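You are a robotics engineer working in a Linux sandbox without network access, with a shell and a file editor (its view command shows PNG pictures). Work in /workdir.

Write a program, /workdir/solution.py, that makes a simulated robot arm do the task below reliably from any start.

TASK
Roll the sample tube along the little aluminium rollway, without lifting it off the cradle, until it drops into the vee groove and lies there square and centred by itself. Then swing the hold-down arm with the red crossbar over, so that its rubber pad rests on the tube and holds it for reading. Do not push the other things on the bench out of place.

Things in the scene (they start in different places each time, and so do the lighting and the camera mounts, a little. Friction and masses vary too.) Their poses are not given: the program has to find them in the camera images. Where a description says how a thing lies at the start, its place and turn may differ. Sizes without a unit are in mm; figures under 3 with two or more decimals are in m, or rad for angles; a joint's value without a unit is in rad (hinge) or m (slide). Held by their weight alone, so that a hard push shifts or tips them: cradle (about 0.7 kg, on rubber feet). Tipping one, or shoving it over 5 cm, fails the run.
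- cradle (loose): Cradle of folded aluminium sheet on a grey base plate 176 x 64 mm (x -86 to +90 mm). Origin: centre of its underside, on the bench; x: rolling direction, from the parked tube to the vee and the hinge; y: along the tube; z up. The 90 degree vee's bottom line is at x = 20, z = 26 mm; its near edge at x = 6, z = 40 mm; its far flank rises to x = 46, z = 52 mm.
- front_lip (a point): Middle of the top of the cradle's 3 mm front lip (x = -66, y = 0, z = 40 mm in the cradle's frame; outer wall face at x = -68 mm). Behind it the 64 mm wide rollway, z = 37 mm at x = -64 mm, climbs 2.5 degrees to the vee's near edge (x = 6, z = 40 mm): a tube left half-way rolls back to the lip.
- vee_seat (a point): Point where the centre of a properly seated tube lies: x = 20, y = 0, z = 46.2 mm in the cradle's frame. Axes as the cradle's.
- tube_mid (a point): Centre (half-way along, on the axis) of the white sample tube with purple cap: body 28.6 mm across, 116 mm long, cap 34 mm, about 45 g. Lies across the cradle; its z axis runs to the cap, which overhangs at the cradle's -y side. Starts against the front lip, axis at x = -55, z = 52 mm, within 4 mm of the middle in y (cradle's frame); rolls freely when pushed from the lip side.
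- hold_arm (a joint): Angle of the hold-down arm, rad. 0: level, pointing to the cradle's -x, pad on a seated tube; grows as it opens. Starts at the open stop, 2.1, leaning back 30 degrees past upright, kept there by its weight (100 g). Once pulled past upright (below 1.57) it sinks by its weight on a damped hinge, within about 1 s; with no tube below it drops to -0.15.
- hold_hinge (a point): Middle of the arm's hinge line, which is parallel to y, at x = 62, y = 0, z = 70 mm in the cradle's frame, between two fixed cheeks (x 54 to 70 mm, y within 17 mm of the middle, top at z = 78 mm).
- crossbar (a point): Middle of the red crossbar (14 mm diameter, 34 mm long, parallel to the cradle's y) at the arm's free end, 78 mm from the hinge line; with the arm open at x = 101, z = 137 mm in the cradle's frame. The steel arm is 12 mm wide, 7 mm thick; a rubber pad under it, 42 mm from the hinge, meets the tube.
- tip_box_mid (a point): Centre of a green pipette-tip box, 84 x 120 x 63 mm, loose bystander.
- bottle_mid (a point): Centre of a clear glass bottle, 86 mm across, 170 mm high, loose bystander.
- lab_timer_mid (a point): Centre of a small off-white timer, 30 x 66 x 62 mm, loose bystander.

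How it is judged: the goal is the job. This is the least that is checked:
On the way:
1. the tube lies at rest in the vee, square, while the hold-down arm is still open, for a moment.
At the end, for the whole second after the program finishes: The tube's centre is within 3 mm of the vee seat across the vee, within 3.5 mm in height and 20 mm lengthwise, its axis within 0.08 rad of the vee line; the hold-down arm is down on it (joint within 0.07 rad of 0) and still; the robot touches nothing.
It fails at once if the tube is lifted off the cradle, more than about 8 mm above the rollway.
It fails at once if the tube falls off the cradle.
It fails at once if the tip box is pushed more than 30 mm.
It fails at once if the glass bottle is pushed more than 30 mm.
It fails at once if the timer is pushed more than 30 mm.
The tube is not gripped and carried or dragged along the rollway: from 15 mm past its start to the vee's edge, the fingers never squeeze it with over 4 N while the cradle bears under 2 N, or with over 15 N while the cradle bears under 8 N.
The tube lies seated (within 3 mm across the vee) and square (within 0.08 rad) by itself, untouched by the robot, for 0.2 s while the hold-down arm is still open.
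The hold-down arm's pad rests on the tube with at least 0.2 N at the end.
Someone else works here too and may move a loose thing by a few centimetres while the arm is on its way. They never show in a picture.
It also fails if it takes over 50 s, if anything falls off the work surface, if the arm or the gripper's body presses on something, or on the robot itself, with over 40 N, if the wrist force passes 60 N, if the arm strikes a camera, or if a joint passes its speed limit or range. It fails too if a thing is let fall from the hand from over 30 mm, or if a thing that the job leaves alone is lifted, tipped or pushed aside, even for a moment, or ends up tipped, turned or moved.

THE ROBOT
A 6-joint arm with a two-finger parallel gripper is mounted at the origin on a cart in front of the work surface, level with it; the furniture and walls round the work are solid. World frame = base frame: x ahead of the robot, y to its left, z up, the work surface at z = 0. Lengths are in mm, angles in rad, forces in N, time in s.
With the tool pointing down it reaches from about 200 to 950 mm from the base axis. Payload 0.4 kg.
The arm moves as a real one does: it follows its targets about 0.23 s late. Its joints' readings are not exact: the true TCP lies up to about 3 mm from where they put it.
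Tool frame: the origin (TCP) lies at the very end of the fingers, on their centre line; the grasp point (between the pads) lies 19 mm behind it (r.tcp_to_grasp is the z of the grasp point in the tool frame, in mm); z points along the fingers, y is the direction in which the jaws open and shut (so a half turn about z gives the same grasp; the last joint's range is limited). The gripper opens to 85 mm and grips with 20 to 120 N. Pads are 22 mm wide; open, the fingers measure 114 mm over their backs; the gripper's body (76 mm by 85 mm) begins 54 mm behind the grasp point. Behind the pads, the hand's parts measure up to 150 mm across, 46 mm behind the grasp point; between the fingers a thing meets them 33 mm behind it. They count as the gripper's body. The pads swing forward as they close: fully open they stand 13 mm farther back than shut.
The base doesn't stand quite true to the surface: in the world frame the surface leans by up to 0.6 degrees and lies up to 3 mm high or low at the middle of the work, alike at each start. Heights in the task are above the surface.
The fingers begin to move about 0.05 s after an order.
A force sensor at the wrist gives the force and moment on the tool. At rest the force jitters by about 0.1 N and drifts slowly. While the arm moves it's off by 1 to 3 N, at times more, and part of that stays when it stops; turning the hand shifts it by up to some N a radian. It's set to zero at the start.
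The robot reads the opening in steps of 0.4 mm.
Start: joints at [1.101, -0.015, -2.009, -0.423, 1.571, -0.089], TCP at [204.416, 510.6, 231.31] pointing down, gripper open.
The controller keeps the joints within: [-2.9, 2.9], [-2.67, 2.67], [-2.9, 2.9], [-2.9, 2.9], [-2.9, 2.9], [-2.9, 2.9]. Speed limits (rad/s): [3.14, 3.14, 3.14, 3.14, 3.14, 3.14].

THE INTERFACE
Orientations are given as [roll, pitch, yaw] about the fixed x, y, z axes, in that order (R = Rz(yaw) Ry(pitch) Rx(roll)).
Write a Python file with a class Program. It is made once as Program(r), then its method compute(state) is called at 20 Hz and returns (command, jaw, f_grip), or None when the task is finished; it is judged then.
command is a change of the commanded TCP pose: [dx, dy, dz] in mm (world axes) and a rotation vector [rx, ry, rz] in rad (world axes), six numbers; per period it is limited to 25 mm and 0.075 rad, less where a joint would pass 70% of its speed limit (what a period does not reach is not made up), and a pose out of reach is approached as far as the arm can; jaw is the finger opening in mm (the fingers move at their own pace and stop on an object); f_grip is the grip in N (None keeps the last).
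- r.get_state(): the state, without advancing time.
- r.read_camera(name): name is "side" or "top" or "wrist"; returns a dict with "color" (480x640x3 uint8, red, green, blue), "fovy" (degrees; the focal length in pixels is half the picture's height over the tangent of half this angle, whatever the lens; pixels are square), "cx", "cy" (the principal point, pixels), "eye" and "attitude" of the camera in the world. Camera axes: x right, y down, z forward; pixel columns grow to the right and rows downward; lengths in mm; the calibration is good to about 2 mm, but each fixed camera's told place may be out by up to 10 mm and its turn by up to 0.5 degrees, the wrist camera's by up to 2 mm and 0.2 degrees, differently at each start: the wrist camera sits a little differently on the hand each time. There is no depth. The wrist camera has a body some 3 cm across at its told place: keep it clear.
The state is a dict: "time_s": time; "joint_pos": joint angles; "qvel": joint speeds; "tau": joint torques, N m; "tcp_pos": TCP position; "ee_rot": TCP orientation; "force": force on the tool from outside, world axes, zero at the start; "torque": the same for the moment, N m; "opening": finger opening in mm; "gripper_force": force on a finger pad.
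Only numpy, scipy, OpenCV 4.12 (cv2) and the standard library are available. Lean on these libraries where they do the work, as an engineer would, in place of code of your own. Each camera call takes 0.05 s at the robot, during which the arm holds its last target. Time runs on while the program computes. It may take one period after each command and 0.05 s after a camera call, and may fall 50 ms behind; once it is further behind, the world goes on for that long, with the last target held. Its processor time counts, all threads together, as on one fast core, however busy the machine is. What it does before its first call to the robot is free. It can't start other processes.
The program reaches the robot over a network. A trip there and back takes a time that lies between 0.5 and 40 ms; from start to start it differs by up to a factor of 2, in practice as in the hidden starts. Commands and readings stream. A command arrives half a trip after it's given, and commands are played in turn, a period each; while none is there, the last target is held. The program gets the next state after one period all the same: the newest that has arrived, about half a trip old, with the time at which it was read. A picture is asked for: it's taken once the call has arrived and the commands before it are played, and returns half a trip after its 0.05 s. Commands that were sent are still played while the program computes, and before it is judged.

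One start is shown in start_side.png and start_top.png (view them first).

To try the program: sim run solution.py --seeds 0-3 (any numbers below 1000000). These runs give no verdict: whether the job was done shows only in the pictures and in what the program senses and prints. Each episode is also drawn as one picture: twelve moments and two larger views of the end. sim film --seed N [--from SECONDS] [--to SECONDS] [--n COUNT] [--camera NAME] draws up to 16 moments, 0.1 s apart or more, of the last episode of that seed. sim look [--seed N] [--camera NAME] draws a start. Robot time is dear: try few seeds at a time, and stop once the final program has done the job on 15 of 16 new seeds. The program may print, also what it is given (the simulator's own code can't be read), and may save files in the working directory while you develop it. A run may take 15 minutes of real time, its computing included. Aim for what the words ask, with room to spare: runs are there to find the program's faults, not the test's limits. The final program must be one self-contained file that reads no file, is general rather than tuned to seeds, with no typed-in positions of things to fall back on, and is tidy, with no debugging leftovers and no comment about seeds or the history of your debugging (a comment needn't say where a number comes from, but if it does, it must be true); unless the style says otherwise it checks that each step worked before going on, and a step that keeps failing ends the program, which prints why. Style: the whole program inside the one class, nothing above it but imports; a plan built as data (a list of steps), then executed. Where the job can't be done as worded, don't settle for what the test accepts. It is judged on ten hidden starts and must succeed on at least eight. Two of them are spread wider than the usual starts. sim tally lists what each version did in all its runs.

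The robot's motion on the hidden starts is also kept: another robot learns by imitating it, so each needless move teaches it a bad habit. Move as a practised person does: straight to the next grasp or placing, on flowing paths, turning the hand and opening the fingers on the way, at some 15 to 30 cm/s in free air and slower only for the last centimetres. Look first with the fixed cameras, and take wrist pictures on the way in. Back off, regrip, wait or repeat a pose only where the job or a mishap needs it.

View /workdir/start_side.png

View /workdir/start_top.png

```bash
cd /workdir; ls -la; sim --help; sim run --help; sim look --help; sim film --help; nproc; python3 -c "import cv2,scipy,numpy;print(cv2.__version__,scipy.__version__,numpy.__version__)"
```

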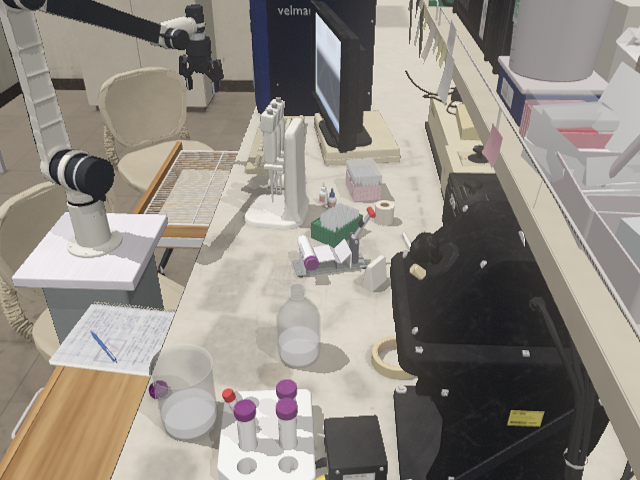

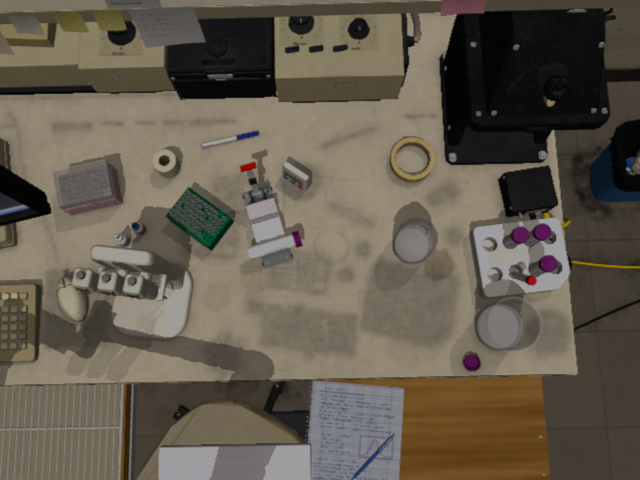

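```text
total 792
drwxr-xr-x  3 agent agent   4096 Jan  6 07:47 .
drwxr-xr-x 23 root  root    4096 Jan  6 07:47 ..
drwxr-xr-x  2 agent agent   4096 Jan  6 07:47 pics
-rw-r--r--  1 agent agent 435503 Jan  1  1970 start_side.png
-rw-r--r--  1 agent agent 360236 Jan  1  1970 start_top.png
usage: sim [-h] {run,look,film,tally} ...

positional arguments:
  {run,look,film,tally}

options:
  -h, --help            show this help message and exit
usage: sim run [-h] [--seeds SEEDS] [--film] program

positional arguments:
  program

options:
  -h, --help     show this help message and exit
  --seeds SEEDS
  --film
usage: sim look [-h] [--seed SEED] [--camera CAMERA]

options:
  -h, --help       show this help message and exit
  --seed SEED
  --camera CAMERA
usage: sim film [-h] [--seed SEED] [--from START] [--to STOP] [--n N]
                [--camera CAMERA]

options:
  -h, --help       show this help message and exit
  --seed SEED
  --from START
  --to STOP
  --n N
  --camera CAMERA
4
4.12.0 1.16.1 2.3.5
```

```bash
cd /workdir; for s in 1 2 3 4 5 6; do sim look --seed $s --camera top; done; sim look --seed 1 --camera wrist; sim look --seed 1; ls pics; sim tally
```

```text
picture: /workdir/pics/look_1.png
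picture: /workdir/pics/look_2.png
picture: /workdir/pics/look_3.png
picture: /workdir/pics/look_4.png
picture: /workdir/pics/look_5.png
picture: /workdir/pics/look_6.png
picture: /workdir/pics/look_7.png
picture: /workdir/pics/look_8.png
look_1.png
look_2.png
look_3.png
look_4.png
look_5.png
look_6.png
look_7.png
look_8.png
no runs yet
```

```bash
cd /workdir; python3 -c "
import cv2,numpy as np
im=[cv2.imread(f'pics/look_{i}.png') for i in range(1,9)]
print([i.shape for i in im])
cv2.imwrite('m.png',np.vstack([np.hstack(im[0:3]),np.hstack(im[3:6])]))
"
```

View /workdir/m.png

View /workdir/pics/look_7.png

```text
[(480, 640, 3), (480, 640, 3), (480, 640, 3), (480, 640, 3), (480, 640, 3), (480, 640, 3), (480, 640, 3), (480, 640, 3)]
```

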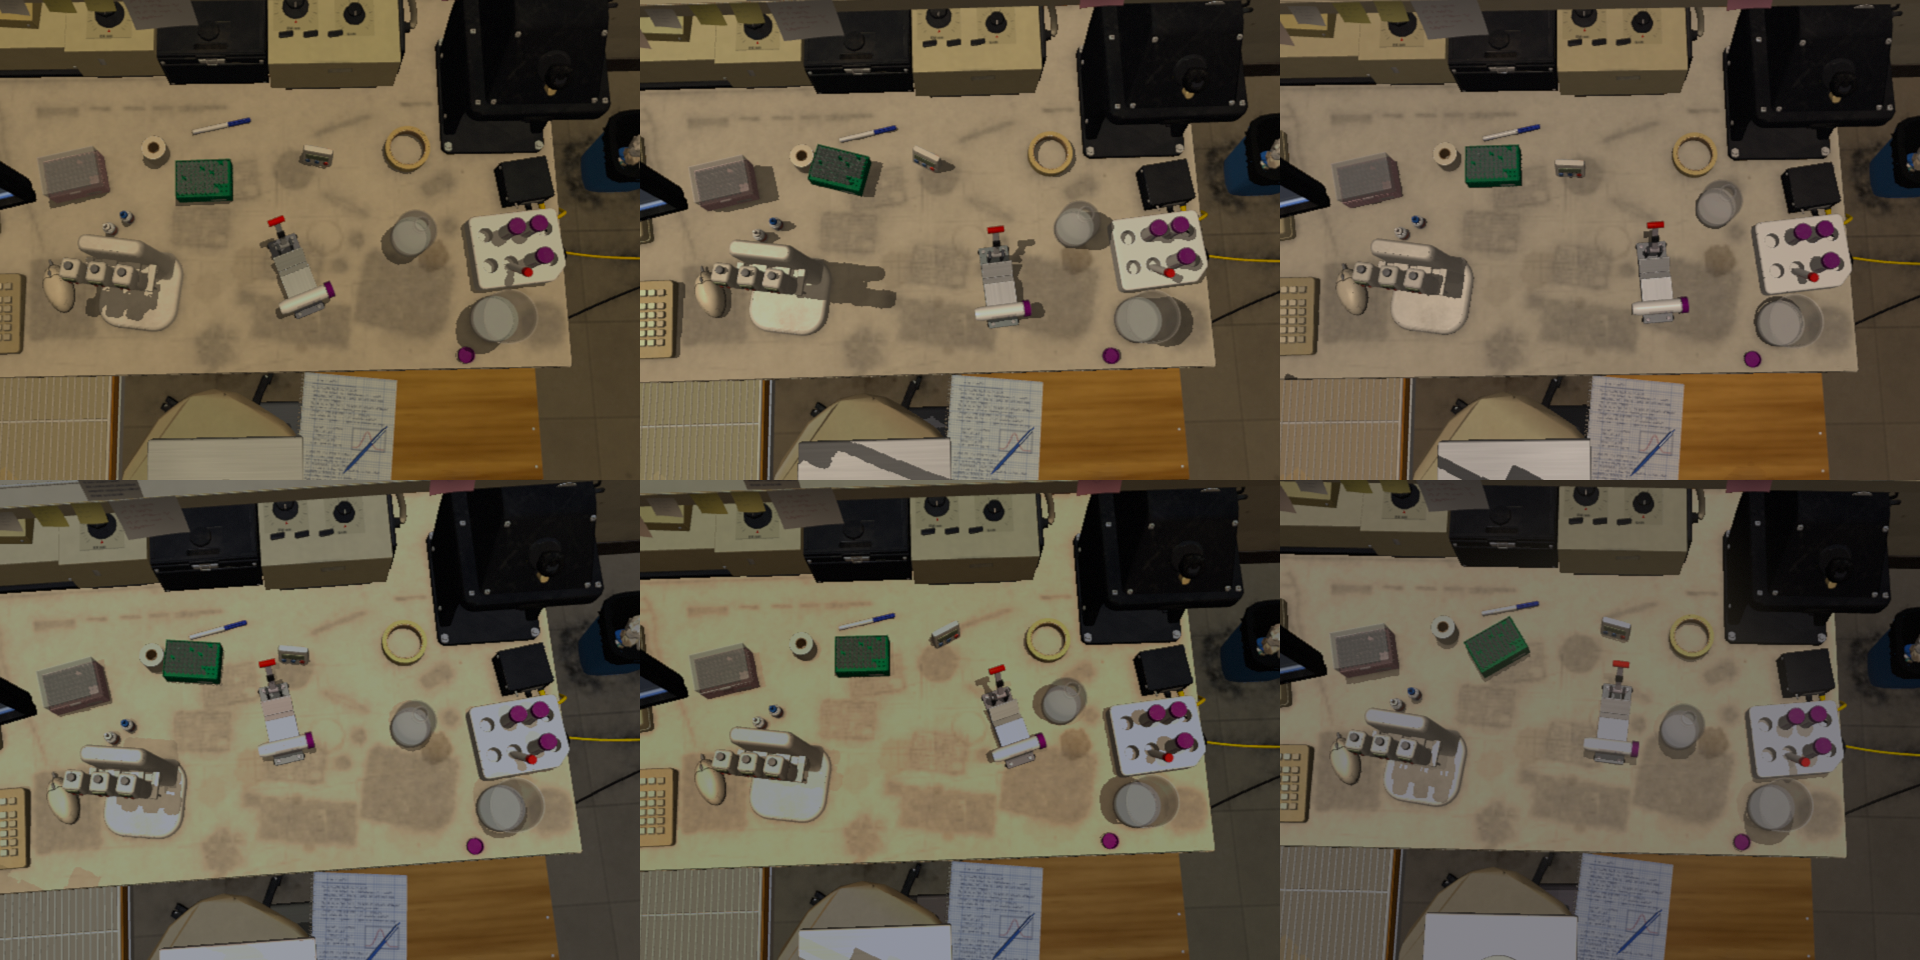

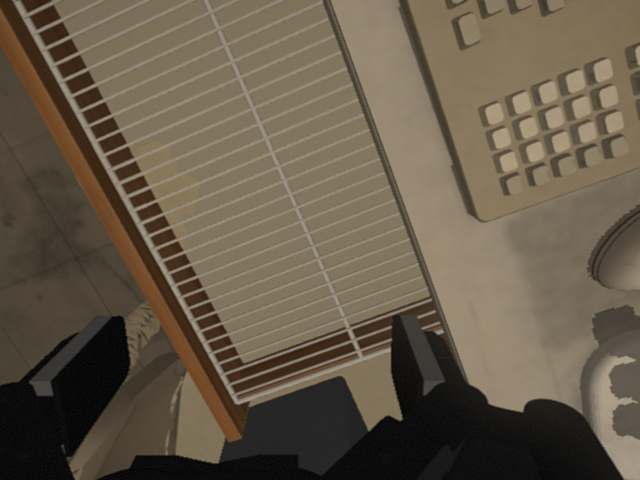

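```bash
cd /workdir; mkdir -p d; cat > probe.py <<'E'
import numpy as np, pickle, time
class Program:
    def __init__(s,r):
        s.r=r
        st=r.get_state(); print(st, r.tcp_to_grasp, [a for a in dir(r) if not a.startswith('_')])
        d={n:r.read_camera(n) for n in('top','side','wrist')}
        for n in d: print(n,{k:v for k,v in d[n].items() if k!='color'})
        d['st']=st
        pickle.dump(d,open('d/probe_%d.pkl'%int(time.time()*10),'wb'))
    def compute(s,st): return None
E
sim run probe.py --seeds 5; ls d
```

```text
seed 5: ran (1.47 s)
  peaks (forces smoothed over 0.04 s; joint_speed as a share of its limit): {'wrist_N': 0.01, 'joint_speed': 0.0}
  printed:
    {'time_s': 0.0, 'joint_pos': array([ 1.10074643, -0.01505331, -2.01220908, -0.41896354,  1.57048022,
           -0.08921584]), 'qvel': array([ 0.00036875,  0.00017444, -0.00045463,  0.00041407,  0.00042525,
            0.00027034]), 'tau': array([ 1.95698882e-02, -1.67965937e+01,  1.35870320e+01, -2.81250840e+00,
           -6.96728577e-03,  2.79988067e-03]), 'tcp_pos': array([203.51339071, 508.60736582, 228.70999295]), 'ee_rot': array([-3.14124853,  0.00739465,  1.18996471]), 'force': array([0., 0., 0.]), 'torque': array([-0.01450454, -0.00510141, -0.00123744]), 'gripper_force': 0.0, 'opening': 85.248} -18.700000000000003 ['Unreachable', 'get_state', 'read_camera', 'tcp_to_grasp']
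    top {'fovy': 40.49670983269147, 'cx': 310.92957984869014, 'cy': 235.70247296038758, 'eye': array([ 300.20771458, -164.81532189, 1417.58756761]), 'attitude': array([-2.93731739e+00, -7.39414850e-05, -1.61115130e+00])}
    side {'fovy': 44.05028454175568, 'cx': 308.40902214740595, 'cy': 243.84893947542812, 'eye': array([  659.67049648, -1290.94901041,   821.16754107]), 'attitude': array([-2.13018185,  0.01598656,  0.07941626])}
    wrist {'fovy': 56.34106031738153, 'cx': 320.1536230720323, 'cy': 234.55585395734366, 'eye': array([248.8875909 , 571.79092788, 370.86752556]), 'attitude': array([ 2.83970747e+00, -3.01417228e-04, -3.79031695e-01])}
1 run
probe_17992217585.pkl
```

```bash
cd /workdir; cat > g.py <<'E'
import pickle,glob,numpy as np,cv2
from scipy.spatial.transform import Rotation as Ro
def cam(c):
    f=240/np.tan(np.radians(c['fovy'])/2); return Ro.from_euler('xyz',c['attitude']).as_matrix(),np.array(c['eye']),f,np.array([c['cx'],c['cy']])
def ray(c,uv):
    R,e,f,pp=cam(c); d=R@np.r_[(np.array(uv)-pp)/f,1]; return e,d/np.linalg.norm(d)
def onz(c,uv,z):
    e,d=ray(c,uv); return e+d*(z-e[2])/d[2]
def proj(c,P):
    R,e,f,pp=cam(c); q=(np.atleast_2d(P)-e)@R; return q[:,:2]/q[:,2:]*f+pp
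def tri(*a):
    A=0;b=0
    for c,uv in a:
        e,d=ray(c,uv);M=np.eye(3)-np.outer(d,d);A=A+M;b=b+M@e
    return np.linalg.solve(A,b)
E
python3 -c "
from g import *
d=pickle.load(open(glob.glob('d/probe*')[0],'rb'))
st=d['st'];R=Ro.from_euler('xyz',st['ee_rot']).as_matrix();Rc,e,f,pp=cam(d['wrist'])
print(R.T@(e-st['tcp_pos']),R.T@Rc,f)
out=[]
for n in('top','side'):
    im=cv2.resize(d[n]['color'][...,::-1],None,fx=2,fy=2,interpolation=cv2.INTER_CUBIC)
    for x in range(200,1001,100):
      for y in range(-500,601,100):
        p=(proj(d[n],[x,y,0])[0]*2).astype(int);cv2.circle(im,tuple(map(int,p)),2,(0,0,255),-1)
        if y%200==0 and x%200==0:cv2.putText(im,f'{x},{y}',tuple(map(int,p)),0,.4,(255,0,0))
    cv2.imwrite(n+'.png',im)
"
```

View /workdir/top.png

View /workdir/side.png

```text
[  74.46882536   18.58942861 -142.71850556] [[ 1.79764060e-03 -9.56948753e-01 -2.90251361e-01]
 [ 9.99998167e-01  1.52902317e-03  1.15224432e-03]
 [-6.58837708e-04 -2.90252900e-01  9.56949748e-01]] 448.15144109189276
```

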